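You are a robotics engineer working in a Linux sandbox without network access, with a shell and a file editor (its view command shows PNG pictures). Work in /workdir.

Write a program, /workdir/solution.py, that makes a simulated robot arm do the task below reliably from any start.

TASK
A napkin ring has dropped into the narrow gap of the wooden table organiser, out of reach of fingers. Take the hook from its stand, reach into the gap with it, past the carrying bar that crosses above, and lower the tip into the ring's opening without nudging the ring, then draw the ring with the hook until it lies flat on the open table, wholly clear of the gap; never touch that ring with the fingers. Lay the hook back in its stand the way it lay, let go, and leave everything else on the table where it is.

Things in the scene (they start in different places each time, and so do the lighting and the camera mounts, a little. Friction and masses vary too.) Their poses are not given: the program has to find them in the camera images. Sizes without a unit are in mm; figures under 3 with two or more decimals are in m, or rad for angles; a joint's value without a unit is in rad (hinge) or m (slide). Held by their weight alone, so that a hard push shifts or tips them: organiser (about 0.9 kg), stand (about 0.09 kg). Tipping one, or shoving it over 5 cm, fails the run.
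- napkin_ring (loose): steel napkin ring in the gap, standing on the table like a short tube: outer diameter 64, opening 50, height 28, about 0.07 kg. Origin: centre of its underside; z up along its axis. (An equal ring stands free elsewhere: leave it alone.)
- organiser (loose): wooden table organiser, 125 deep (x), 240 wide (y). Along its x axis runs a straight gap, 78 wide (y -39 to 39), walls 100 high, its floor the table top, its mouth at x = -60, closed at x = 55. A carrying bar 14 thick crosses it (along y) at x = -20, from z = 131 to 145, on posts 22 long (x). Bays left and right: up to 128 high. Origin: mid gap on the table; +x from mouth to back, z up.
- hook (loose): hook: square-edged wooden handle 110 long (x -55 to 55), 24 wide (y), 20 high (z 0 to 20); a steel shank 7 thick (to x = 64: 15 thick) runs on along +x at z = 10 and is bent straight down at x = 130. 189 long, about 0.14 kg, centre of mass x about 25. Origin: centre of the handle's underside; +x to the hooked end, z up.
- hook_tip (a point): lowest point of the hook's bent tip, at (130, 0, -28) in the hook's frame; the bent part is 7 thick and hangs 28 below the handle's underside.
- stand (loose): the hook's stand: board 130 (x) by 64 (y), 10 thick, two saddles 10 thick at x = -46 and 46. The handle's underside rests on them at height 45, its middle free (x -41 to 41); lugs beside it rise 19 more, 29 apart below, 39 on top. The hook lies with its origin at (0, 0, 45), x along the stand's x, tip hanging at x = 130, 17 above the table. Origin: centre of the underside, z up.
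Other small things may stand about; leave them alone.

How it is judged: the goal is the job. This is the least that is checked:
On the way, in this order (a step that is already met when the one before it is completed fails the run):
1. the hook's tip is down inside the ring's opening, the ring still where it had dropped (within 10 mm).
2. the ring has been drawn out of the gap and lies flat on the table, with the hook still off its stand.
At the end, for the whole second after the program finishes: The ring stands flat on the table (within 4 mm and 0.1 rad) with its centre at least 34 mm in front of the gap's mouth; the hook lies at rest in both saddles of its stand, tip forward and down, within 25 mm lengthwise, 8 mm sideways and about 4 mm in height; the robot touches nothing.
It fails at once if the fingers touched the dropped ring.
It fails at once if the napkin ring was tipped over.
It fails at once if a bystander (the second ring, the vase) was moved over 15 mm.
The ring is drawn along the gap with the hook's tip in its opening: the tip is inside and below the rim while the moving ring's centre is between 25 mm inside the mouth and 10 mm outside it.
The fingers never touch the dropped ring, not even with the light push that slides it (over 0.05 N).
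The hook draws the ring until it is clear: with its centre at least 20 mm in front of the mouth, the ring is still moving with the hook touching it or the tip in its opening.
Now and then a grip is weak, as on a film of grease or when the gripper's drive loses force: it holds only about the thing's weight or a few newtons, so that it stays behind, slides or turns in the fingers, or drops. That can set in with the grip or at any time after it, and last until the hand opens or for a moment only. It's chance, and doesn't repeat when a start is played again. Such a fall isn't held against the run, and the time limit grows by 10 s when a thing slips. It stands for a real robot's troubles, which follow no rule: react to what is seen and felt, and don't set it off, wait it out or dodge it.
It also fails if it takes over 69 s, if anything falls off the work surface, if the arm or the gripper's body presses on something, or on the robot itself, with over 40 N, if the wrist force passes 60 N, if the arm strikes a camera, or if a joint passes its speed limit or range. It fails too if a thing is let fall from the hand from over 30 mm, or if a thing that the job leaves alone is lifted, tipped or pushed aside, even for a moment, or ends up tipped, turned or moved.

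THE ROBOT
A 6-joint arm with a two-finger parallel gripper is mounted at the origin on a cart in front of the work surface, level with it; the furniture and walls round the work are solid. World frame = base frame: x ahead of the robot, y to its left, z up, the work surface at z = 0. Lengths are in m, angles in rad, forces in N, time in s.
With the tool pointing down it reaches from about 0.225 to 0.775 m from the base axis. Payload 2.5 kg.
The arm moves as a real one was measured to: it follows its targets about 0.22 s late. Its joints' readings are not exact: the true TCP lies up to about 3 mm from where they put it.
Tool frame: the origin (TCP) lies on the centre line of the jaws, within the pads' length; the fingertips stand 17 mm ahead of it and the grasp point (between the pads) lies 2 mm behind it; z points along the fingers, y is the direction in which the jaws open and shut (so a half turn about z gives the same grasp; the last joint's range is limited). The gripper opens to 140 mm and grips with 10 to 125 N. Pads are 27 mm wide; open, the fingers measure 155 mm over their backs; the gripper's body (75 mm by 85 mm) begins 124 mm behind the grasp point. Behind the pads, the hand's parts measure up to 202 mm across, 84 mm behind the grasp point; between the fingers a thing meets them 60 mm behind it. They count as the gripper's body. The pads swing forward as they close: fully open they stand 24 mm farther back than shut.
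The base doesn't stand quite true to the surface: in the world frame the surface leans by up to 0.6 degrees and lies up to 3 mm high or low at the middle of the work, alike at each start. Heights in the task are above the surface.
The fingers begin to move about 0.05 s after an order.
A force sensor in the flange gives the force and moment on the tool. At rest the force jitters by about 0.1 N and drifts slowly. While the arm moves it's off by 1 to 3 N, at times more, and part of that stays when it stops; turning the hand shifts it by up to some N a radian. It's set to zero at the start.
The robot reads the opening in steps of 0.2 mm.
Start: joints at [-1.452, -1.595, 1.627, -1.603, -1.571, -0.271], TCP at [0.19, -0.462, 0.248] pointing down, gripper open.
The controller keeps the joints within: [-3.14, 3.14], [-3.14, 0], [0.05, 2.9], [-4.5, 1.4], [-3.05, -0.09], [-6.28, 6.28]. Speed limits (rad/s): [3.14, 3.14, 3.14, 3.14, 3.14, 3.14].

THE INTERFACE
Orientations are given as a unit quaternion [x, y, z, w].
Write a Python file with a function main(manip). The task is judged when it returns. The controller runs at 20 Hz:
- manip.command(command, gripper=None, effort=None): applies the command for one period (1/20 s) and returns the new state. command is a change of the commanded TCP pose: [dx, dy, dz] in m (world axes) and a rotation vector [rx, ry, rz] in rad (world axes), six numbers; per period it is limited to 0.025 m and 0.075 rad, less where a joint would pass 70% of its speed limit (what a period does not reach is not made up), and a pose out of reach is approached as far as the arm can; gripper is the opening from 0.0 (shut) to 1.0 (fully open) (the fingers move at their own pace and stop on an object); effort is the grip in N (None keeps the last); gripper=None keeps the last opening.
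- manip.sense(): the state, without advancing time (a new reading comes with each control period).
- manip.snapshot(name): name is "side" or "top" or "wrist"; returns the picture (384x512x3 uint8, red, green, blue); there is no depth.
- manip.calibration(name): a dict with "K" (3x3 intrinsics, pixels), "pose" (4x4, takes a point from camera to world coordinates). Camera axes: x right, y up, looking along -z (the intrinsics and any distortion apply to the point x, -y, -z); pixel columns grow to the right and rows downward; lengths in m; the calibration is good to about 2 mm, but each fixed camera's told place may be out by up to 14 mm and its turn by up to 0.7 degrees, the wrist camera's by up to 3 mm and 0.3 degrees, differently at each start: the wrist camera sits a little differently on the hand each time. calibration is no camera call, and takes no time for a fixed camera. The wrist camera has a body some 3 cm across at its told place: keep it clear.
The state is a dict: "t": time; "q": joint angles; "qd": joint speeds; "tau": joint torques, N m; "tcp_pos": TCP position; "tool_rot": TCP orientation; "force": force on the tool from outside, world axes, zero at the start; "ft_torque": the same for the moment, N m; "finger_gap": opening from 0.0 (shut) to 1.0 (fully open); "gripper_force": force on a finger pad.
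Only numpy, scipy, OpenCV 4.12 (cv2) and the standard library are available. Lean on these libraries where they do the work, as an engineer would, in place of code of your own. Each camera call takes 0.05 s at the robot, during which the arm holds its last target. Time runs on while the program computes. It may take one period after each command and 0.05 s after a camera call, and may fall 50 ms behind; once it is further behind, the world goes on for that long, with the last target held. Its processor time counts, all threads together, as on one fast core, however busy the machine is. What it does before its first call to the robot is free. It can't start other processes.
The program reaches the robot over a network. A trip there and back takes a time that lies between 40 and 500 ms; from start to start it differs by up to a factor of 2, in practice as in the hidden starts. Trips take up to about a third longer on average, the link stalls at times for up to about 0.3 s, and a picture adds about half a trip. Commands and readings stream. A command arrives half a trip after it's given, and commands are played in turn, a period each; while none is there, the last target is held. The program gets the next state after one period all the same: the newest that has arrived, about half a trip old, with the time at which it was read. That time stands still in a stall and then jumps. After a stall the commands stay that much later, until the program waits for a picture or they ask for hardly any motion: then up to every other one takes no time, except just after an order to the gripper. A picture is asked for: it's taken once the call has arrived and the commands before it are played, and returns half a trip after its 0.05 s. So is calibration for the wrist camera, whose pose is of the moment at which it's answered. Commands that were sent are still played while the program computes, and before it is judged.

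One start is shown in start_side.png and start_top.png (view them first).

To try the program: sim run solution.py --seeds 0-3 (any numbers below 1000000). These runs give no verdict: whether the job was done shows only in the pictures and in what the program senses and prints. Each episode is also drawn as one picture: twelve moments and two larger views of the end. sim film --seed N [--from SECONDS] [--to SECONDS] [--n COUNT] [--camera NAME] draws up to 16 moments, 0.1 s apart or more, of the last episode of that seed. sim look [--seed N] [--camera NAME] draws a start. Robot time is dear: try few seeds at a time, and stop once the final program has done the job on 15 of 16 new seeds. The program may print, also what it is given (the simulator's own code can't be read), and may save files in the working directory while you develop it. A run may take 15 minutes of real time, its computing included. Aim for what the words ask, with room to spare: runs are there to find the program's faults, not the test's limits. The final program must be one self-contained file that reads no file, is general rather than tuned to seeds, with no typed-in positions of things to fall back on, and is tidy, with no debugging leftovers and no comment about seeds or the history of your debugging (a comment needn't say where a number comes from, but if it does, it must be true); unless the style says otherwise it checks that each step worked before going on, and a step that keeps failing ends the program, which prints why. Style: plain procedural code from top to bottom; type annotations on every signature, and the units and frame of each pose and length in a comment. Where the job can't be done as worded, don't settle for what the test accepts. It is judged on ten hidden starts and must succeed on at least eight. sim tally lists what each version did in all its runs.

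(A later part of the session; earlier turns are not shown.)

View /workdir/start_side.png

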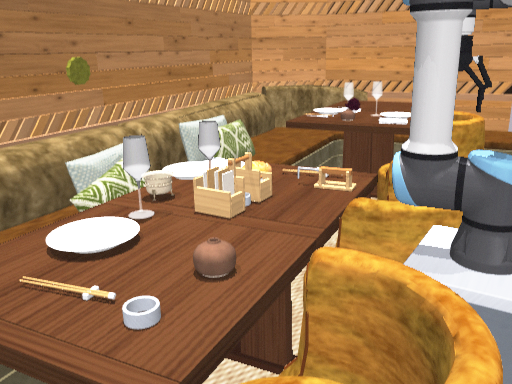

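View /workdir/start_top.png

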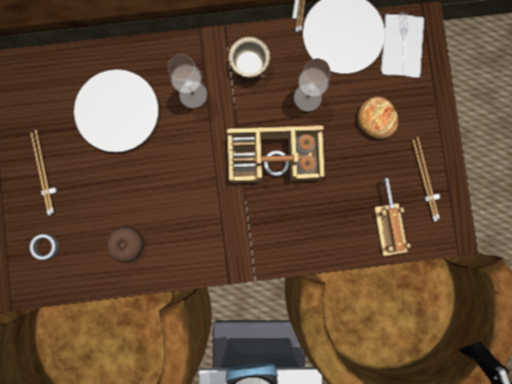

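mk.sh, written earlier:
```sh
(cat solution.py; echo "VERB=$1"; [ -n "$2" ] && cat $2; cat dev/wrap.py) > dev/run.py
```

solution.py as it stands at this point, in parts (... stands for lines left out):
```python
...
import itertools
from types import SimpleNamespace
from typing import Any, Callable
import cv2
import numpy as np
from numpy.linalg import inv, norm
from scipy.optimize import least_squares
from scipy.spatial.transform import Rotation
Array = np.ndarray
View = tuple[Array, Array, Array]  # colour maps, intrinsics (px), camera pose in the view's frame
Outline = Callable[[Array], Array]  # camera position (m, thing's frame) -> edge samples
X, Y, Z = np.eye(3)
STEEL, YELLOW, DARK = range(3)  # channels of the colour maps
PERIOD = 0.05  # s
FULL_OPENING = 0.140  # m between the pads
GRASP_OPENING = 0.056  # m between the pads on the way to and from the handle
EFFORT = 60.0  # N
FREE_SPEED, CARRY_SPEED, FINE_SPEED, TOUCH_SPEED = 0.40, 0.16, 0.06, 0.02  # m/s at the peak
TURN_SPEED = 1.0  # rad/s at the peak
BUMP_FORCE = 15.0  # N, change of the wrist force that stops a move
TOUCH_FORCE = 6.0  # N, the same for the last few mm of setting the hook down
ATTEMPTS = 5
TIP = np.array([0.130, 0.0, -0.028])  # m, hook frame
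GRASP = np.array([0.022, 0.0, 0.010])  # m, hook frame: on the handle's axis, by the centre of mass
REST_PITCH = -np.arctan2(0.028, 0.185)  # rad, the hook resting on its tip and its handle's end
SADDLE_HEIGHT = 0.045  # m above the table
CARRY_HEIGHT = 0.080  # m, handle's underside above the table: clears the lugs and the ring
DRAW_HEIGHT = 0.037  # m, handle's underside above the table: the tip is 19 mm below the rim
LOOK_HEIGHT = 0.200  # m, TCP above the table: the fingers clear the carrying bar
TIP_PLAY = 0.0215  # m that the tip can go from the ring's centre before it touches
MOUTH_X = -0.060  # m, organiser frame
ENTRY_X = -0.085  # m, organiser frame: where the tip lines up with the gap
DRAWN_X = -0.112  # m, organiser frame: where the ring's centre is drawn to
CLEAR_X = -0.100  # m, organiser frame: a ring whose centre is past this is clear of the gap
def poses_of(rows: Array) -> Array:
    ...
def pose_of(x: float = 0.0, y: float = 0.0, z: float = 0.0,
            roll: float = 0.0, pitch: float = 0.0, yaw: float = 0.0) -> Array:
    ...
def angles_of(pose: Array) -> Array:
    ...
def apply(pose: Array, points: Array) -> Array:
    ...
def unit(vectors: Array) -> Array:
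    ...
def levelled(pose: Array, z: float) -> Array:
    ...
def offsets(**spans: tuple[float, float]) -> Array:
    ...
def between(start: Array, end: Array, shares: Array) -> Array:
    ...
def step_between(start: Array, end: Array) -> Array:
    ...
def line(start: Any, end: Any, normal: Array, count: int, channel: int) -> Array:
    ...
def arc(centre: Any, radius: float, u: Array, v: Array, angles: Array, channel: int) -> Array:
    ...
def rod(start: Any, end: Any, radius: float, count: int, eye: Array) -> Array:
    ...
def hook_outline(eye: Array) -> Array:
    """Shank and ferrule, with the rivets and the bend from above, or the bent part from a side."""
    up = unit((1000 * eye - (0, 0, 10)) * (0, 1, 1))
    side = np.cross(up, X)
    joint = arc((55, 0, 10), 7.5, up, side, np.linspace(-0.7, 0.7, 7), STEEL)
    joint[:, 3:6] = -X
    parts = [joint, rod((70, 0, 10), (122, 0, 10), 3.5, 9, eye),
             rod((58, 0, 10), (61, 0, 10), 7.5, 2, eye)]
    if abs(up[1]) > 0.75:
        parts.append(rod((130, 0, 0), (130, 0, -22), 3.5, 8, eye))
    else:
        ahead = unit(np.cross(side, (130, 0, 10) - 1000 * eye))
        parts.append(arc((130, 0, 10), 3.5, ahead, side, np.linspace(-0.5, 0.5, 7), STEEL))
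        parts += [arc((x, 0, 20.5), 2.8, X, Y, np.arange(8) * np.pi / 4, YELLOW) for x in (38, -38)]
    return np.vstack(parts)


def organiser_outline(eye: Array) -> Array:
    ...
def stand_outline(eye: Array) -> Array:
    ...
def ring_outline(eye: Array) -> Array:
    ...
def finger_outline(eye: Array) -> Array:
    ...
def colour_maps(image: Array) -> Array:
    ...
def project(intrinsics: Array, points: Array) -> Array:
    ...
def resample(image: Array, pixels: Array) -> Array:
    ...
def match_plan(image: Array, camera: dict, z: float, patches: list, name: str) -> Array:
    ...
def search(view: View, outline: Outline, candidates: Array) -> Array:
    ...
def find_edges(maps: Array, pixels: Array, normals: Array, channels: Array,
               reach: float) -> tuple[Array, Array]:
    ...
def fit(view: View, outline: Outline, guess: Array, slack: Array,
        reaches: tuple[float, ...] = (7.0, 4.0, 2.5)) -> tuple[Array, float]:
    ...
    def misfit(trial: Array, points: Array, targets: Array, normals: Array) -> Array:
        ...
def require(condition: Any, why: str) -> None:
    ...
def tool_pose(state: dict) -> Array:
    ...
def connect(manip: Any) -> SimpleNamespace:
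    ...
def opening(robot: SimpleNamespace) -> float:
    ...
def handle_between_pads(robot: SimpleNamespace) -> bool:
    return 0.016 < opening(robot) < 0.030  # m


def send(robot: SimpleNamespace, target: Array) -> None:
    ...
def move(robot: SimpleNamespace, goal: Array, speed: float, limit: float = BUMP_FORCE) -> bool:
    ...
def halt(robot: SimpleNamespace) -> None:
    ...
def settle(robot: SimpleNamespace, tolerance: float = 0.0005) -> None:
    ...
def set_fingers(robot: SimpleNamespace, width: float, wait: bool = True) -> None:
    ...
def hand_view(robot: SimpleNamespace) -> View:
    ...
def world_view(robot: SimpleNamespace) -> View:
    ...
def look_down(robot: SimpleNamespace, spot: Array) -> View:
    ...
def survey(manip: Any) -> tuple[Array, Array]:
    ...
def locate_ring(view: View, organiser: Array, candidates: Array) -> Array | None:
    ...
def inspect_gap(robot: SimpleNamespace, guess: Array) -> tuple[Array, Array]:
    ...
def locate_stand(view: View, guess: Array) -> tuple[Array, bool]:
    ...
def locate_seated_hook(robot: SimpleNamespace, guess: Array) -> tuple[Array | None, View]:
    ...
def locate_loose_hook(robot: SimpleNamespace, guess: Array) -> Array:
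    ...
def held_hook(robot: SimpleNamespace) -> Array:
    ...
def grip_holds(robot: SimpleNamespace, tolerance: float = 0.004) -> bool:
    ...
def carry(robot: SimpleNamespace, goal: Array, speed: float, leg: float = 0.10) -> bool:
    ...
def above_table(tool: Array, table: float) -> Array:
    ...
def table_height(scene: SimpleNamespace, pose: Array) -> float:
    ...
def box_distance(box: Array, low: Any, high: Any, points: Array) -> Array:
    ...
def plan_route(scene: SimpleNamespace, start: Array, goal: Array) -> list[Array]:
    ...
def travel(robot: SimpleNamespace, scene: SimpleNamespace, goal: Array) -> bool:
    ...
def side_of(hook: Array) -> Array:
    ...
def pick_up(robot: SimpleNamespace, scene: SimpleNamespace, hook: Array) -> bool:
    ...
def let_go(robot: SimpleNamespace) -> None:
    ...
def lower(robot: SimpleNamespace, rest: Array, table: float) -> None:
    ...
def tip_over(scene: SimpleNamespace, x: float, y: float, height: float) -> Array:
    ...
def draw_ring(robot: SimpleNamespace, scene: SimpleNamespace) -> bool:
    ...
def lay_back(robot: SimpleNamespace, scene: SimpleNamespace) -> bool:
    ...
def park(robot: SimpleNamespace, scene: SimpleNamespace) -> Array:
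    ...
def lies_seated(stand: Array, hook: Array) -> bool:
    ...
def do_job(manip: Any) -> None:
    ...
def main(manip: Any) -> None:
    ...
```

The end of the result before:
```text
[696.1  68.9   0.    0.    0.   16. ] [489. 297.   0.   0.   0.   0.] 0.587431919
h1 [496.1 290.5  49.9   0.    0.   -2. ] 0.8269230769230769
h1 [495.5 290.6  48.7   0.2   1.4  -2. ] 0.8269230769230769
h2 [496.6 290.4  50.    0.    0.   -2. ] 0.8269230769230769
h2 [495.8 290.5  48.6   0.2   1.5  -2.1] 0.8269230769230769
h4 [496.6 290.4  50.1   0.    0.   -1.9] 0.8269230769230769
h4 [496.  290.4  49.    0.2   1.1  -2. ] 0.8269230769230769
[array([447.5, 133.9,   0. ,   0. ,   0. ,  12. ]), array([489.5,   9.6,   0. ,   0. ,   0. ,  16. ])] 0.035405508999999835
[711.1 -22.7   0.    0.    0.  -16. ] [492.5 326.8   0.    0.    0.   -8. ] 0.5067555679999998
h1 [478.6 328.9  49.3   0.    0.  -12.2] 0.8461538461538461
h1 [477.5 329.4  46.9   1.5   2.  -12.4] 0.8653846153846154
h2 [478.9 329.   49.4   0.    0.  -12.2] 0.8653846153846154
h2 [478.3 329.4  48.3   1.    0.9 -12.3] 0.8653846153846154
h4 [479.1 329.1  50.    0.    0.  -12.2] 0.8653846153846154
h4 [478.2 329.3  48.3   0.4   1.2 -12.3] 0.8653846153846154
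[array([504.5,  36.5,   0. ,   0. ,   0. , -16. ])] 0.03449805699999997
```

```bash
cd /workdir; cat > dev/res.py <<'E'
import sys;sys.path.insert(0,'.')
from solution import *
import pickle,time
def six(p): return np.r_[p[:3,3]*1e3,np.degrees(angles_of(p))].round(1)
np.set_printoptions(precision=1,suppress=True,linewidth=250)
def resid(v,outline,p):
    T=inv(v[2])@p;e=outline(inv(T)[:3,3]);uv=project(v[1],apply(T,e[:,:3]));n=unit(project(v[1],apply(T,e[:,:3]+1e-3*e[:,3:6]))-uv)
    t,ok=find_edges(v[0],uv,n,e[:,6].astype(int),3);r=np.sum((t-uv)*n,1);r[~ok]=np.nan;return uv,r
def draw(im,items,f=2):
    o=cv2.resize(im[...,::-1],None,fx=f,fy=f,interpolation=cv2.INTER_CUBIC)
    for uv,r in items:
        for p,q in zip(uv,r): cv2.circle(o,tuple(np.round((p+.5)*f-.5).astype(int).tolist()),2,(0,200,0) if abs(q)<1.2 else (0,0,255) if q==q else (255,0,0),-1)
    return o
E
cat > dev/t3.py <<'E'
from res import *
for f,h in (('p1_69',pose_of(.4966,.2904,.05,yaw=-.035)),('p1_-20',pose_of(.479,.329,.05,yaw=-.213))):
    L=pickle.load(open(f'dev/{f}.pk','rb'));S={s[0]:s for s in L['shots']}
    for k in('h1','h2'):
        v=(colour_maps(S[k][1]),S[k][2]['K'],S[k][2]['pose'])
        p,q=fit(v,hook_outline,h,np.array([0.01, 0.01, 0.01, 0, 0, 0.1]));print(resid(v,hook_outline,p)[1])
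E
python3 dev/t3.py
```

```text
[-0.   0.   0.1  0.2  0.1 -0.  -0.2 -0.   0.1  0.2 -0.   0.3  0.1  0.2  0.2  0.   0.   0.1  0.1  0.1  0.2  0.1  0.1  0.2  0.2 -1.6 -1.6 -0.6 -0.7  nan  nan  nan  nan  nan  nan  nan -0.1 -0.2 -0.1 -0.4 -0.5 -0.4 -0.4 -0.  -0.1 -0.2 -0.4 -0.  -0.1
 -0.1 -0.1 -0.2]
[ 0.   0.1  0.1  0.2  0.   0.  -0.1  0.   0.   0.  -0.   0.1 -0.1  0.2 -0.1  0.2 -0.1  0.  -0.  -0.   0.  -0.   0.1  0.   0.3 -1.7 -1.8 -0.8 -0.7  nan  nan  nan  nan  nan  nan  nan  0.1 -0.2 -0.2 -0.4 -0.4 -0.4 -0.2  0.  -0.6 -0.1 -0.3 -0.2 -0.
 -0.3 -0.2 -0.5]
[-0.1 -0.   0.1  0.3  0.2  0.1  0.1 -0.3  0.1  0.1  0.2  0.1  0.1  0.2  0.2  0.2 -0.1  0.3  0.1  0.3  0.2  0.1  0.2  0.1  0.  -0.6 -0.7 -0.3 -1.3  nan  nan  nan  nan  nan  nan  nan -0.  -0.1 -0.3 -0.5 -0.5 -0.5  0.1  0.2 -0.4 -0.2 -0.3 -0.2 -0.1
 -0.2 -0.3 -0.5]
[-0.2  0.   0.2  0.3  0.1  0.1 -0.1 -1.   0.3  0.   0.   0.1  0.1  0.1  0.2  0.1 -0.6  0.1  0.1  0.2  0.1  0.2  0.2  0.1  0.  -0.4 -0.7 -0.1 -1.   nan  nan  nan  nan  nan  nan  nan  0.3 -0.  -0.1 -0.1 -0.1 -0.1  0.3  0.3 -0.5 -0.4 -0.1 -0.2 -0.3
 -0.2 -0.4 -0.5]
```

```bash
cd /workdir; sed -i 's/np.cross(side, (130, 0, 10) - 1000 \* eye)/np.cross(side, 1000 * eye - (130, 0, 10))/; s/rod((58, 0, 10), (61, 0, 10), 7.5, 2, eye)/rod((58, 0, 10), (61, 0, 10), 7.0, 2, eye)/; s/20.5), 2.8,/20.5), 2.6,/' solution.py; python3 dev/t3.py;python3 dev/t2.py | grep ^h; sh dev/mk.sh 1; sim run dev/run.py --seeds 1
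```

```text
[ 0.1  0.1  0.2  0.3  0.2  0.  -0.1  0.   0.1  0.2  0.   0.4  0.1  0.2  0.3  0.1  0.   0.1  0.1  0.   0.2  0.1  0.   0.2  0.1 -1.1 -1.  -0.1 -0.1 -0.  -0.  -0.   0.   0.   0.   0.1  0.1 -0.   0.1 -0.2 -0.2 -0.1 -0.1  0.2  0.1  0.  -0.1  0.2  0.1
  0.1  0.1  0. ]
[ 0.   0.1  0.1  0.3  0.1  0.1 -0.   0.1  0.   0.  -0.   0.1 -0.   0.2 -0.1  0.2 -0.1 -0.  -0.  -0.1 -0.  -0.1  0.   0.   0.3 -1.  -1.1 -0.1  0.   0.  -0.  -0.  -0.1 -0.   0.   0.1  0.3  0.1  0.  -0.1 -0.1 -0.1  0.2  0.3 -0.2  0.2 -0.1 -0.   0.1
 -0.   0.2 -0.1]
[-0.   0.   0.2  0.4  0.3  0.2  0.2 -0.3  0.1  0.1  0.2  0.1  0.1  0.2  0.1  0.1 -0.1  0.3  0.1  0.3  0.2  0.1  0.2  0.1  0.1 -0.1 -0.2  0.2 -0.7  0.1  0.1  0.1  0.1 -0.  -0.1 -0.1  0.1  0.1 -0.1 -0.2 -0.3 -0.3  0.3  0.4 -0.1  0.  -0.1 -0.1  0.
 -0.1 -0.1 -0.2]
[-0.1  0.1  0.3  0.4  0.2  0.1  0.  -1.   0.3  0.   0.   0.1  0.1  0.1  0.1  0.1 -0.5  0.1  0.1  0.1  0.1  0.2  0.2  0.1  0.1  0.3 -0.   0.6 -0.3  0.  -0.  -0.   0.   0.1  0.2  0.1  0.6  0.3  0.2  0.2  0.2  0.3  0.6  0.5 -0.   0.   0.1 -0.2 -0.2
 -0.1 -0.1 -0. ]
h1 [496.2 290.6  50.4   0.    0.   -2. ] 1.0
h1 [496.2 290.7  50.4   0.4  -0.   -2. ] 1.0
h2 [496.6 290.5  50.2   0.    0.   -2. ] 1.0
h2 [496.6 290.7  50.3   0.5   0.1  -2. ] 1.0
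h4 [496.6 290.5  50.3   0.    0.   -1.9] 0.9807692307692307
h4 [496.6 290.6  50.3   0.6   0.   -2. ] 1.0
h1 [478.8 328.9  50.    0.    0.  -12.2] 1.0
h1 [478.9 329.3  50.    1.3  -0.  -12.3] 1.0
h2 [479.1 329.   50.1   0.    0.  -12.2] 1.0
h2 [479.1 329.1  50.    0.3  -0.2 -12.2] 1.0
h4 [479.1 329.   50.2   0.    0.  -12.2] 0.9807692307692307
h4 [479.1 328.9  50.2  -0.4  -0.1 -12.2] 0.9807692307692307
seed 1: ran (31.12 s, 0.91 s of it while the program computed)
  peaks (forces smoothed over 0.04 s; joint_speed as a share of its limit): {'wrist_N': 5.59, 'joint_speed': 0.29}
  printed:
      0.8    1 finge [-2.1 -2.4 -0.4  0.   0.   0. ] 1.00 gap 140.0 F 0
      0.8 connect [  76.4   -7.6 -205.5  167.    -0.    89.9]
      4.2    2 organ [706.3  56.1   1.2   0.    0.   16.1] 1.00 gap 140.0 F 0
      4.2    2 ring_ [695.1  50.5   1.2   0.    0.   16.1] 0.72 gap 140.0 F 0
      4.2 inspect_gap [706.3  56.1   1.2   0.    0.   16.1] [-12.3  -2.3   0. ]
      6.1    3 hook_ [498.3 288.4  50.    0.    0.   -2.1] 1.00 gap 140.0 F 0
      8.4    4 hook_ [ -21.3    0.2   12.3 -179.9   -0.2   -0.2] 0.98 gap 21.5 F 61
      8.4 grip_holds False [2.3 6.1 5. ] gap 21.5 F 61 [ -21.3    0.2   12.3 -179.9   -0.2   -0.2]
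      9.4    5 hook_ [ -21.3    0.2   12.4 -179.9   -0.1   -0.2] 0.96 gap 21.5 F 60
      9.4 pick_up True
     10.3    6 hook_ [ -21.3    0.3   12.5 -179.9   -0.1   -0.2] 1.00 gap 21.5 F 60
     11.3    7 hook_ [ -21.3    0.3   12.5 -179.9   -0.1   -0.2] 1.00 gap 21.5 F 60
     12.1    8 hook_ [ -21.3    0.3   12.4 -179.9   -0.1   -0.2] 1.00 gap 21.5 F 60
     12.9    9 hook_ [-21.3   0.3  12.3 179.9  -0.   -0.2] 1.00 gap 21.5 F 60
     14.0    10 hook_ [-21.4   0.3  12.6 179.9  -0.1  -0.2] 0.96 gap 21.5 F 60
     15.2    11 hook_ [-21.    0.3  11.9 179.9   0.4  -0.2] 0.83 gap 21.5 F 60
     16.8    12 hook_ [ -21.4    0.2   12.4 -179.9   -0.1   -0.2] 0.96 gap 21.5 F 60
     17.8    13 hook_ [ -21.4    0.2   12.4 -179.9   -0.1   -0.2] 0.96 gap 21.5 F 60
     18.8    14 hook_ [ -21.4    0.2   12.3 -179.7   -0.1   -0.2] 0.96 gap 21.5 F 60
     19.6    15 hook_ [ -21.4    0.3   12.4 -179.9   -0.1   -0.2] 0.96 gap 21.5 F 60
     20.8    16 hook_ [ -21.4    0.2   12.4 -179.9   -0.2   -0.2] 0.96 gap 21.5 F 60
     21.3    17 ring_ [600.3  25.5   1.2   0.    0.   16.1] 0.77 gap 21.5 F 60
     21.3 draw_ring True
     22.1    18 hook_ [ -21.3    0.3   12.4 -180.    -0.1   -0.2] 1.00 gap 21.5 F 60
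     23.0    19 hook_ [ -21.3    0.2   12.4 -180.    -0.2   -0.2] 1.00 gap 21.5 F 60
     23.9    20 hook_ [ -21.3    0.2   12.5 -180.    -0.1   -0.2] 1.00 gap 21.5 F 60
     24.8    21 hook_ [-21.3   0.4  12.4 179.7  -0.1  -0.2] 0.94 gap 21.5 F 60
     25.3    22 stand [498.8 288.5   5.    0.    0.   -2. ] 0.69 gap 21.5 F 60
     25.3 locate_stand [498.8 288.5   5.    0.    0.   -2. ] True
     25.7    23 hook_ [ -21.3    0.2   12.4 -179.9   -0.1   -0.2] 0.96 gap 21.5 F 60
     27.9 lay_back True
     29.4    24 hook_ [502.9 289.2  33.7   1.5 -13.7  -2.5] 0.94 gap 56.0 F 0
     29.5    24 hook_ [500.9 290.1  27.5   6.7  -6.5  -2.5] 0.63 gap 56.0 F 0
     29.5    24 hook_ [498.1 288.5  50.4   0.6  -0.2  -2.1] 1.00 gap 56.0 F 0
     29.5    24 hook_ [497.2 299.2  31.9  88.9  -8.3  -2.5] 0.64 gap 56.0 F 0
     29.5    24 hook_ [497.7 298.9  52.8  89.7  -1.5  -2.4] 0.64 gap 56.0 F 0
     29.6    24 hook_ [496.3 279.2  31.9 -90.3  -8.4  -2.5] 0.64 gap 56.0 F 0
     29.6    24 hook_ [496.9 278.9  52.9 -90.5  -1.5  -2.4] 0.64 gap 56.0 F 0
     29.6 locate_loose_hook [498.1 288.5  50.4   0.6  -0.2  -2.1]
     29.7    25 stand [498.3 288.4   5.    0.    0.   -1.9] 0.90 gap 56.0 F 0
     29.7 locate_stand [498.3 288.4   5.    0.    0.   -1.9] True
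     29.7 lies_seated True [-0.2  0.1 45.4  0.6 -0.2 -0.1] stand [498.3 288.4   5.    0.    0.   -1.9]
    Done: the ring's centre is 50 mm in front of the gap, and the hook is back in its stand.
    dev/log_15355306.pk
seed 1 drawn, picture: /workdir/pics/film_4_1.png
1 run
```

View /workdir/pics/film_4_1.png

```bash
cd /workdir; cat > dev/show.py <<'E'
from res import *
import solution
L=pickle.load(open(sys.argv[1],'rb'));out=[]
for k in map(int,sys.argv[2].split(',')):
    im=L['im'][k][1];best={}
    for i,n,K,cam,g,p,q in L['fit']:
        if i==k and q>best.get(n,(-1,))[0]: best[n]=(q,K,cam,p)
    o=draw(im,[resid((colour_maps(im),K,cam),getattr(solution,n),p) for n,(q,K,cam,p) in best.items()],f=1.5)[:,150:650].copy()
    cv2.putText(o,f"{k} t={L['im'][k][2]['t']:.1f}",(5,20),0,.7,(255,255,255),2);out.append(o)
while len(out)%3: out.append(out[0]*0)
cv2.imwrite('dev/m.png',np.vstack([np.hstack(out[i:i+3]) for i in range(0,len(out),3)]))
E
python3 dev/show.py dev/log_15355306.pk 4,10,11,14,17,22
python3 -c "
import pickle,numpy as np
np.set_printoptions(precision=1,suppress=True)
L=pickle.load(open('dev/log_15355306.pk','rb'))
for s,c,g in L['st']:
  if 7.2<s['t']<9.3 or 26.3<s['t']<27.6: print('%.2f'%s['t'],s['tcp_pos']*1e3,s['force'],'%.1f %.0f'%(s['finger_gap']*140,s['gripper_force']),g)"
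```

View /workdir/dev/m.png

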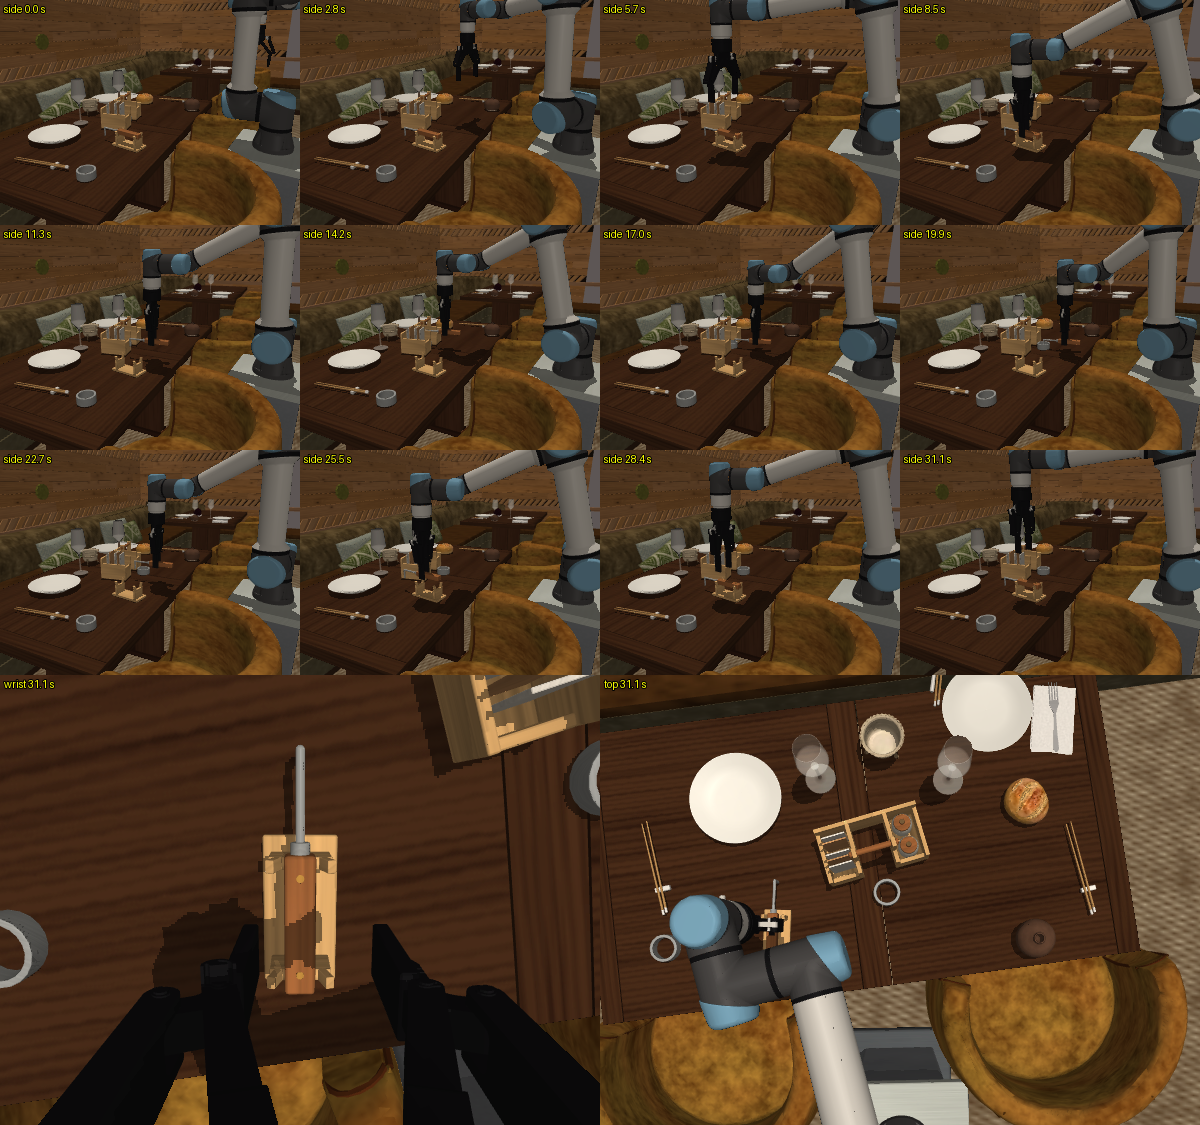

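```text
7.22 [520.4 287.7  96.9] [2.7 7.  0.4] 56.0 0 None
7.27 [520.4 287.7  92.1] [2.5 6.  0.4] 56.0 0 None
7.32 [520.4 287.7  87.2] [2.2 6.2 0.8] 56.0 0 None
7.37 [520.4 287.6  82.2] [2.2 6.3 0.9] 56.0 0 None
7.42 [520.4 287.6  77.5] [ 2.   6.6 -0.2] 56.0 0 None
7.47 [520.3 287.6  73.2] [2.6 6.4 0.4] 56.0 0 None
7.52 [520.2 287.6  69.8] [2.1 6.7 0.5] 56.0 0 None
7.57 [520.2 287.6  67.2] [ 2.1  6.6 -0.1] 56.0 0 None
7.62 [520.2 287.6  65.5] [ 2.2  7.  -0.5] 56.0 0 None
7.67 [520.2 287.6  64.3] [2.9 6.1 0. ] 56.0 0 None
7.72 [520.2 287.6  63.5] [2.9 6.7 0.6] 56.0 0 None
7.77 [520.2 287.6  63. ] [2.9 6.6 0.8] 56.0 0 None
7.82 [520.2 287.6  62.6] [2.7 6.6 1. ] 56.0 0 0.0
7.87 [520.2 287.6  62.4] [2.8 6.6 0.7] 56.0 0 None
7.92 [520.2 287.6  62.3] [2.6 6.5 0.4] 50.1 0 None
7.97 [520.2 287.6  62.2] [3.2 6.4 0.6] 37.8 0 None
8.02 [520.2 287.6  62.1] [3.  6.4 0.8] 25.3 0 None
8.07 [520.5 287.7  62.4] [2.5 6.7 4.5] 21.5 61 None
8.12 [520.5 287.7  62.4] [2.1 6.2 5.1] 21.5 61 None
8.17 [520.5 287.6  62.4] [2.2 6.4 4.9] 21.5 61 None
8.22 [520.5 287.7  62.4] [2.2 6.4 4.8] 21.5 61 None
8.41 [520.5 287.6  62.4] [2.  6.4 5.1] 21.5 61 None
8.46 [520.5 287.6  62.4] [2.  6.2 5.3] 21.5 61 None
8.51 [520.5 287.6  62.4] [2.2 6.2 4.9] 21.5 61 None
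8.56 [520.5 287.7  62.4] [3.1 6.4 2.5] 21.5 61 None
8.61 [520.3 287.6  62.5] [ 2.6  6.9 -0.4] 21.5 60 None
8.66 [520.1 287.6  62.8] [ 2.2  6.6 -1.3] 21.5 60 None
8.71 [520.1 287.6  63.6] [ 2.5  6.4 -1.4] 21.5 60 None
8.76 [520.1 287.6  64.8] [ 2.7  6.9 -1.6] 21.5 60 None
8.81 [520.1 287.6  66.3] [ 2.7  6.9 -1.6] 21.5 60 None
8.86 [520.1 287.6  68.2] [ 2.2  6.4 -1.3] 21.5 60 None
8.91 [520.1 287.6  70.4] [ 1.9  6.3 -2.3] 21.5 60 None
8.96 [520.1 287.6  72.8] [ 1.9  7.  -2.4] 21.5 60 None
9.01 [520.1 287.6  75.4] [ 2.5  6.6 -2.5] 21.5 60 None
9.06 [520.1 287.6  78.1] [ 3.1  6.6 -2. ] 21.5 60 None
9.11 [520.1 287.6  80.8] [ 2.2  6.  -1.6] 21.5 60 None
9.16 [520.1 287.6  83.5] [ 2.6  6.4 -1.1] 21.5 60 None
9.21 [520.1 287.6  86.1] [ 2.5  6.8 -1. ] 21.5 60 None
9.26 [520.1 287.7  88.5] [ 2.4  7.2 -1.5] 21.5 60 None
26.33 [520.  287.9  76.3] [ 3.2  6.9 -1.3] 21.5 60 None
26.38 [520.  287.9  74.2] [ 2.3  6.7 -1.3] 21.5 60 None
26.43 [519.9 287.9  72.4] [ 2.4  6.  -1.7] 21.5 60 None
26.48 [519.9 287.9  71. ] [ 2.5  6.7 -1.7] 21.5 60 None
26.53 [519.9 287.9  70.1] [ 2.3  6.1 -1.6] 21.5 60 None
26.58 [519.9 287.9  69.5] [ 2.7  6.6 -1.4] 21.5 60 None
26.63 [519.9 287.9  69.1] [ 2.4  6.6 -1.1] 21.5 60 None
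26.68 [519.9 287.9  68.8] [ 2.6  6.7 -0.8] 21.5 60 None
26.73 [519.9 287.9  68.6] [ 2.4  6.4 -0.8] 21.5 60 None
26.78 [520.  287.9  68.3] [ 2.6  6.6 -0.8] 21.5 60 None
26.83 [520.  287.9  68. ] [ 2.4  6.7 -0.7] 21.5 60 None
26.88 [520.  287.9  67.5] [ 2.7  6.5 -1. ] 21.5 60 None
26.93 [520.  287.9  66.9] [ 2.5  6.5 -1. ] 21.5 60 None
26.98 [520.  287.9  66.2] [ 2.3  6.8 -1.2] 21.5 60 None
27.03 [520.  287.9  65.5] [ 2.5  7.2 -1. ] 21.5 60 None
27.08 [520.  287.9  64.8] [ 2.7  6.4 -1.1] 21.5 60 None
27.13 [519.9 287.9  64.2] [ 2.8  6.2 -1.2] 21.5 60 None
27.18 [519.9 287.9  63.7] [ 2.4  6.3 -1.3] 21.5 60 None
27.23 [519.9 287.9  63.4] [ 2.8  6.2 -1.3] 21.5 60 0.39999999999999997
27.28 [519.9 287.9  63.2] [ 2.4  6.3 -1.5] 21.5 60 None
27.33 [519.9 287.9  63.1] [ 2.6  6.4 -0. ] 27.4 0 None
27.38 [520.  287.9  63.1] [2.7 6.6 0.1] 39.7 0 None
27.43 [520.  287.9  63. ] [2.4 6.5 0. ] 52.2 0 None
27.48 [520.  287.9  63. ] [ 2.6  6.5 -0. ] 56.0 0 None
27.53 [520.  287.9  63. ] [ 2.4  6.8 -0.1] 56.0 0 None
27.58 [520.  287.9  63. ] [2.4 6.6 0. ] 56.0 0 None
```

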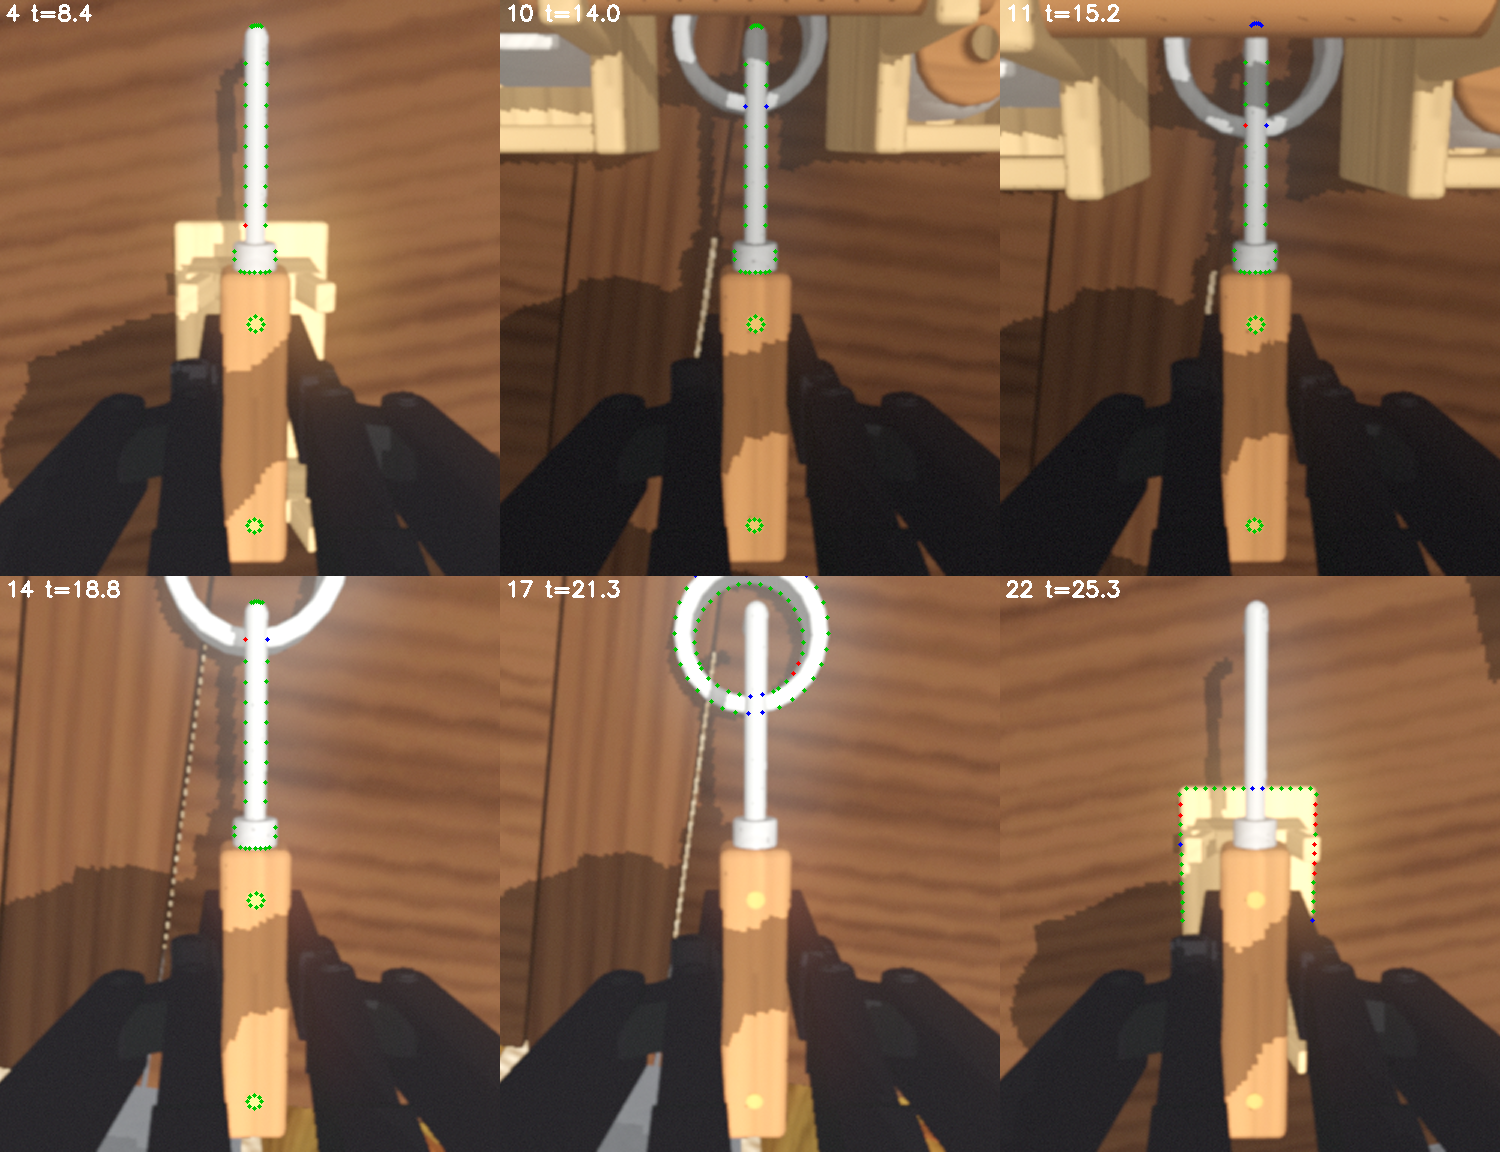

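```bash
cd /workdir; sed -i 's/return 0.016 < opening/return 0.013 < opening/' solution.py; sh dev/mk.sh 0; sim run dev/run.py --seeds 2-7
```

```text
seed 2: ran (31.59 s, 1.03 s of it while the program computed)
  peaks (forces smoothed over 0.04 s; joint_speed as a share of its limit): {'wrist_N': 5.52, 'joint_speed': 0.27}
  printed:
      0.9 connect [  77.2  -10.3 -206.1  167.    -0.    89.9]
      4.1 inspect_gap [699.2 -22.7   0.6   0.    0.  -13.6] [-6.8 -0.9  0. ]
      8.6 grip_holds False [-0.4  1.8  4.6] gap 21.5 F 61 [ -21.6   -0.1   12.4 -179.9   -0.1    0. ]
      9.6 pick_up True
     21.8 draw_ring True
     25.7 locate_stand [482.  329.3   5.3   0.    0.  -11.9] True
     28.2 lay_back True
     30.1 locate_loose_hook [481.6 329.3  50.5   2.   -0.2 -12. ]
     30.2 locate_stand [481.8 329.    5.3   0.    0.  -12. ] True
     30.2 lies_seated True [-0.2  0.2 45.2  2.  -0.2 -0. ] stand [481.8 329.    5.3   0.    0.  -12. ]
    Done: the ring's centre is 50 mm in front of the gap, and the hook is back in its stand.
    dev/log_15419970.pk
seed 3: ran (67.81 s, 1.88 s of it while the program computed)
  peaks (forces smoothed over 0.04 s; joint_speed as a share of its limit): {'wrist_N': 28.26, 'joint_speed': 0.33}
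  printed:
      0.7 connect [  75.1   -9.6 -204.4  167.    -0.    89.9]
      3.8 inspect_gap [693.6 -29.5   0.8   0.    0.    3.4] [-7.4  1.8  0. ]
      8.0 grip_holds False [-2.5 -0.3  3.8] gap 21.4 F 61 [ -21.2    0.2   13.3 -179.9   -0.    -0.2]
      9.1 pick_up True
     14.2 grip_holds False [-2.  -0.1 -2.4] gap 21.4 F 60 [ -20.     0.1   11.  -180.     1.4   -0.2]
     14.2 draw_ring False
    The hook slipped or met something: setting it down to grasp it again.
     18.7 park [556.4 -35.8   2.1   0.    0.    3.4]
     20.7 inspect_gap [693.7 -29.5   0.6   0.    0.    3.3] [-7.4  1.7  0. ]
     22.2 locate_loose_hook [556.9 -35.3  14.8   1.  -10.    3.1]
     24.5 grip_holds False [-2.2  0.4  3.8] gap 21.2 F 61 [-23.    0.2  16.4 179.9  -1.3  -0.2]
     26.4 pick_up True
     27.9 grip_holds False [-2.  -0.3 -1.6] gap 21.2 F 60 [ -21.6    0.1   14.5 -180.     0.3   -0.3]
     27.9 draw_ring False
    The hook slipped or met something: setting it down to grasp it again.
     29.3 move False [-9.1  0.7 22.1] gap 21.2 F 63 [ -21.6    0.1   14.5 -180.     0.3   -0.3]
     30.0 park [557.3 -36.    2.    0.    0.    3.3]
     32.0 inspect_gap [693.7 -29.5   0.6   0.    0.    3.3] [-7.3  1.7  0. ]
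     33.5 locate_loose_hook [557.9 -35.8  14.8   0.3 -10.2   3.1]
     35.8 grip_holds False [-2.   0.   3.8] gap 21.2 F 61 [-22.    0.1  14.6 179.7  -0.1  -0.2]
     37.6 grip_holds False [-1.5  0.1 -2.1] gap 21.2 F 60 [-23.1   0.2  16.6 179.9  -1.7  -0.1]
     37.6 pick_up False
    The hook slipped or met something: setting it down to grasp it again.
     42.0 park [556.4 -35.8   2.    0.    0.    3.3]
     44.0 locate_loose_hook [557.8 -35.   17.1   0.6 -10.7   3.3]
     46.3 grip_holds False [-2.4  0.2  3.3] gap 20.9 F 61 [ -24.3    0.2   18.8 -179.8   -2.3   -0.2]
     48.1 pick_up True
     49.6 grip_holds False [-1.9 -0.1 -1.5] gap 20.9 F 60 [ -22.7    0.1   16.5 -180.    -0.3   -0.3]
     49.6 draw_ring False
    The hook slipped or met something: setting it down to grasp it again.
     51.0 move False [-8.5  1.  21.8] gap 21.1 F 62 [ -22.7    0.1   16.5 -180.    -0.3   -0.3]
     51.7 park [557.4 -36.    2.    0.    0.    3.3]
     53.8 inspect_gap [693.7 -29.5   0.7   0.    0.    3.3] [-7.4  1.7  0. ]
     55.2 locate_loose_hook [557.6 -35.6  14.1   0.7  -9.6   3. ]
     57.5 grip_holds False [-2.3 -0.1  3.5] gap 21.2 F 61 [ -22.7    0.    15.9 -179.6   -1.2   -0.1]
     59.4 pick_up True
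     60.9 grip_holds False [-1.9  0.2 -1.7] gap 21.2 F 60 [ -21.    -0.    13.6 -179.8    0.9   -0.3]
     60.9 draw_ring False
    The hook slipped or met something: setting it down to grasp it again.
     62.3 move False [-8.6  0.7 23.5] gap 21.2 F 63 [ -21.    -0.    13.6 -179.8    0.9   -0.3]
     63.0 park [557.4 -36.    2.1   0.    0.    3.3]
     65.0 inspect_gap [693.7 -29.5   0.6   0.    0.    3.3] [-7.4  1.7  0. ]
     66.4 locate_loose_hook [557.8 -36.   14.5   0.1  -9.8   3.1]
    Stopped: the job isn't done after 5 grasps of the hook.
    dev/log_15456883.pk
seed 4: ran (31.56 s, 0.57 s of it while the program computed)
  peaks (forces smoothed over 0.04 s; joint_speed as a share of its limit): {'wrist_N': 18.52, 'joint_speed': 0.27}
  printed:
      0.7 connect [  74.6   -9.7 -208.1  167.    -0.    89.9]
      3.9 inspect_gap [719.7   3.7   0.6   0.    0.  -13.7] [-1.6 -2.5  0. ]
      8.2 grip_holds False [ 5.  -0.8  0.6] gap 23.7 F 7 [-21.2   0.2  12.7 180.   -0.1  -0.2]
      9.3 pick_up True
     21.0 draw_ring True
     24.5 locate_stand [518.1 322.1   5.6   0.    0.   -8.5] True
     28.4 lay_back True
     30.1 locate_loose_hook [518.  321.9  50.9  -0.9  -0.   -8.4]
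     30.2 locate_stand [517.8 322.4   5.6   0.    0.   -8.4] True
     30.2 lies_seated True [ 0.3 -0.5 45.3 -0.9 -0.  -0. ] stand [517.8 322.4   5.6   0.    0.   -8.4]
    Done: the ring's centre is 51 mm in front of the gap, and the hook is back in its stand.
    dev/log_15420429.pk
seed 5: ran (33.43 s, 0.88 s of it while the program computed)
  peaks (forces smoothed over 0.04 s; joint_speed as a share of its limit): {'wrist_N': 5.7, 'joint_speed': 0.27}
  printed:
      0.8 connect [  73.   -10.5 -206.9  167.    -0.    89.9]
      4.2 inspect_gap [715.4  38.8   0.9   0.    0.   -7. ] [-10.6   1.5   0. ]
      8.8 grip_holds False [-2.6 -2.2  4.9] gap 21.5 F 61 [-21.7   0.1  12.5 179.8   0.1   0. ]
      9.8 pick_up True
     22.7 draw_ring True
     27.6 locate_stand [ 470.4 -325.5    1.5    0.     0.   -12.7] True
     30.2 lay_back True
     31.9 locate_loose_hook [ 470.1 -325.7   47.    -0.7   -0.7  -12.6]
     32.1 locate_stand [ 470.2 -325.2    1.5    0.     0.   -12.7] True
     32.1 lies_seated True [ 0.  -0.5 45.4 -0.7 -0.7  0.1] stand [ 470.2 -325.2    1.5    0.     0.   -12.7]
    Done: the ring's centre is 50 mm in front of the gap, and the hook is back in its stand.
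    dev/log_15417971.pk
seed 6: ran (31.79 s, 0.92 s of it while the program computed)
  peaks (forces smoothed over 0.04 s; joint_speed as a share of its limit): {'wrist_N': 5.68, 'joint_speed': 0.26}
  printed:
      0.9 connect [  75.3  -10.5 -203.6  167.    -0.    89.9]
      4.1 inspect_gap [707.2 -16.6   0.7   0.    0.   -3.7] [-16.5   2.9   0. ]
      8.5 grip_holds False [-6.4 -0.4  4.2] gap 21.5 F 61 [ -21.3    0.1   12.8 -179.9   -0.    -0.1]
      9.6 pick_up True
     21.6 draw_ring True
     26.0 locate_stand [ 526.4 -309.     1.7    0.     0.    -4.2] True
     28.6 lay_back True
     30.3 locate_loose_hook [ 525.9 -308.4   46.8    0.8   -0.2   -4.4]
     30.5 locate_stand [ 525.9 -308.3    1.7    0.     0.    -4.3] True
     30.5 lies_seated True [-0.  -0.1 45.2  0.8 -0.2 -0.1] stand [ 525.9 -308.3    1.7    0.     0.    -4.3]
    Done: the ring's centre is 52 mm in front of the gap, and the hook is back in its stand.
    dev/log_15458901.pk
seed 7: ran (42.78 s, 1.13 s of it while the program computed)
  peaks (forces smoothed over 0.04 s; joint_speed as a share of its limit): {'wrist_N': 11.16, 'joint_speed': 0.36}
  printed:
      0.9 connect [  75.2   -9.  -204.9  167.    -0.    89.9]
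      4.3 inspect_gap [709.5  49.7   0.5   0.    0.   -8.7] [-4.8  1.   0. ]
      8.5 grip_holds False [-3.9  1.1  4. ] gap 21.5 F 61 [-21.    0.1  12.5 179.9  -0.1  -0.2]
      9.6 pick_up True
     13.9 grip_holds False [-2.6  1.5 -1.6] gap 21.5 F 60 [-19.8   0.   10.6 179.9   1.4  -0.2]
     13.9 draw_ring False
    The hook slipped or met something: setting it down to grasp it again.
     18.4 park [576.4  71.2   2.1   0.    0.   -8.7]
     20.5 inspect_gap [709.5  49.6   0.4   0.    0.   -8.8] [-4.8  0.9  0. ]
     22.0 locate_loose_hook [577.8  70.2  19.2  -1.1 -11.2  -8.6]
     24.3 grip_holds False [-3.5  1.6  3. ] gap 20.9 F 61 [-24.9   0.2  20.2 179.9  -2.8  -0.2]
     26.2 pick_up True
     33.9 draw_ring True
     37.2 locate_stand [513.4 316.8   5.1   0.    0.    9.9] True
     39.8 lay_back True
     41.3 locate_loose_hook [512.4 316.3  50.2  -0.4  -0.1   9.6]
     41.5 locate_stand [512.8 316.8   5.1   0.    0.    9.8] True
     41.5 lies_seated True [-0.5 -0.5 45.1 -0.4 -0.1 -0.1] stand [512.8 316.8   5.1   0.    0.    9.8]
    Done: the ring's centre is 51 mm in front of the gap, and the hook is back in its stand.
    dev/log_15473454.pk
seed 2 drawn, picture: /workdir/pics/film_10_2.png
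seed 3 drawn, picture: /workdir/pics/film_10_3.png
seed 4 drawn, picture: /workdir/pics/film_10_4.png
seed 5 drawn, picture: /workdir/pics/film_10_5.png
seed 6 drawn, picture: /workdir/pics/film_10_6.png
seed 7 drawn, picture: /workdir/pics/film_10_7.png
6 run
```

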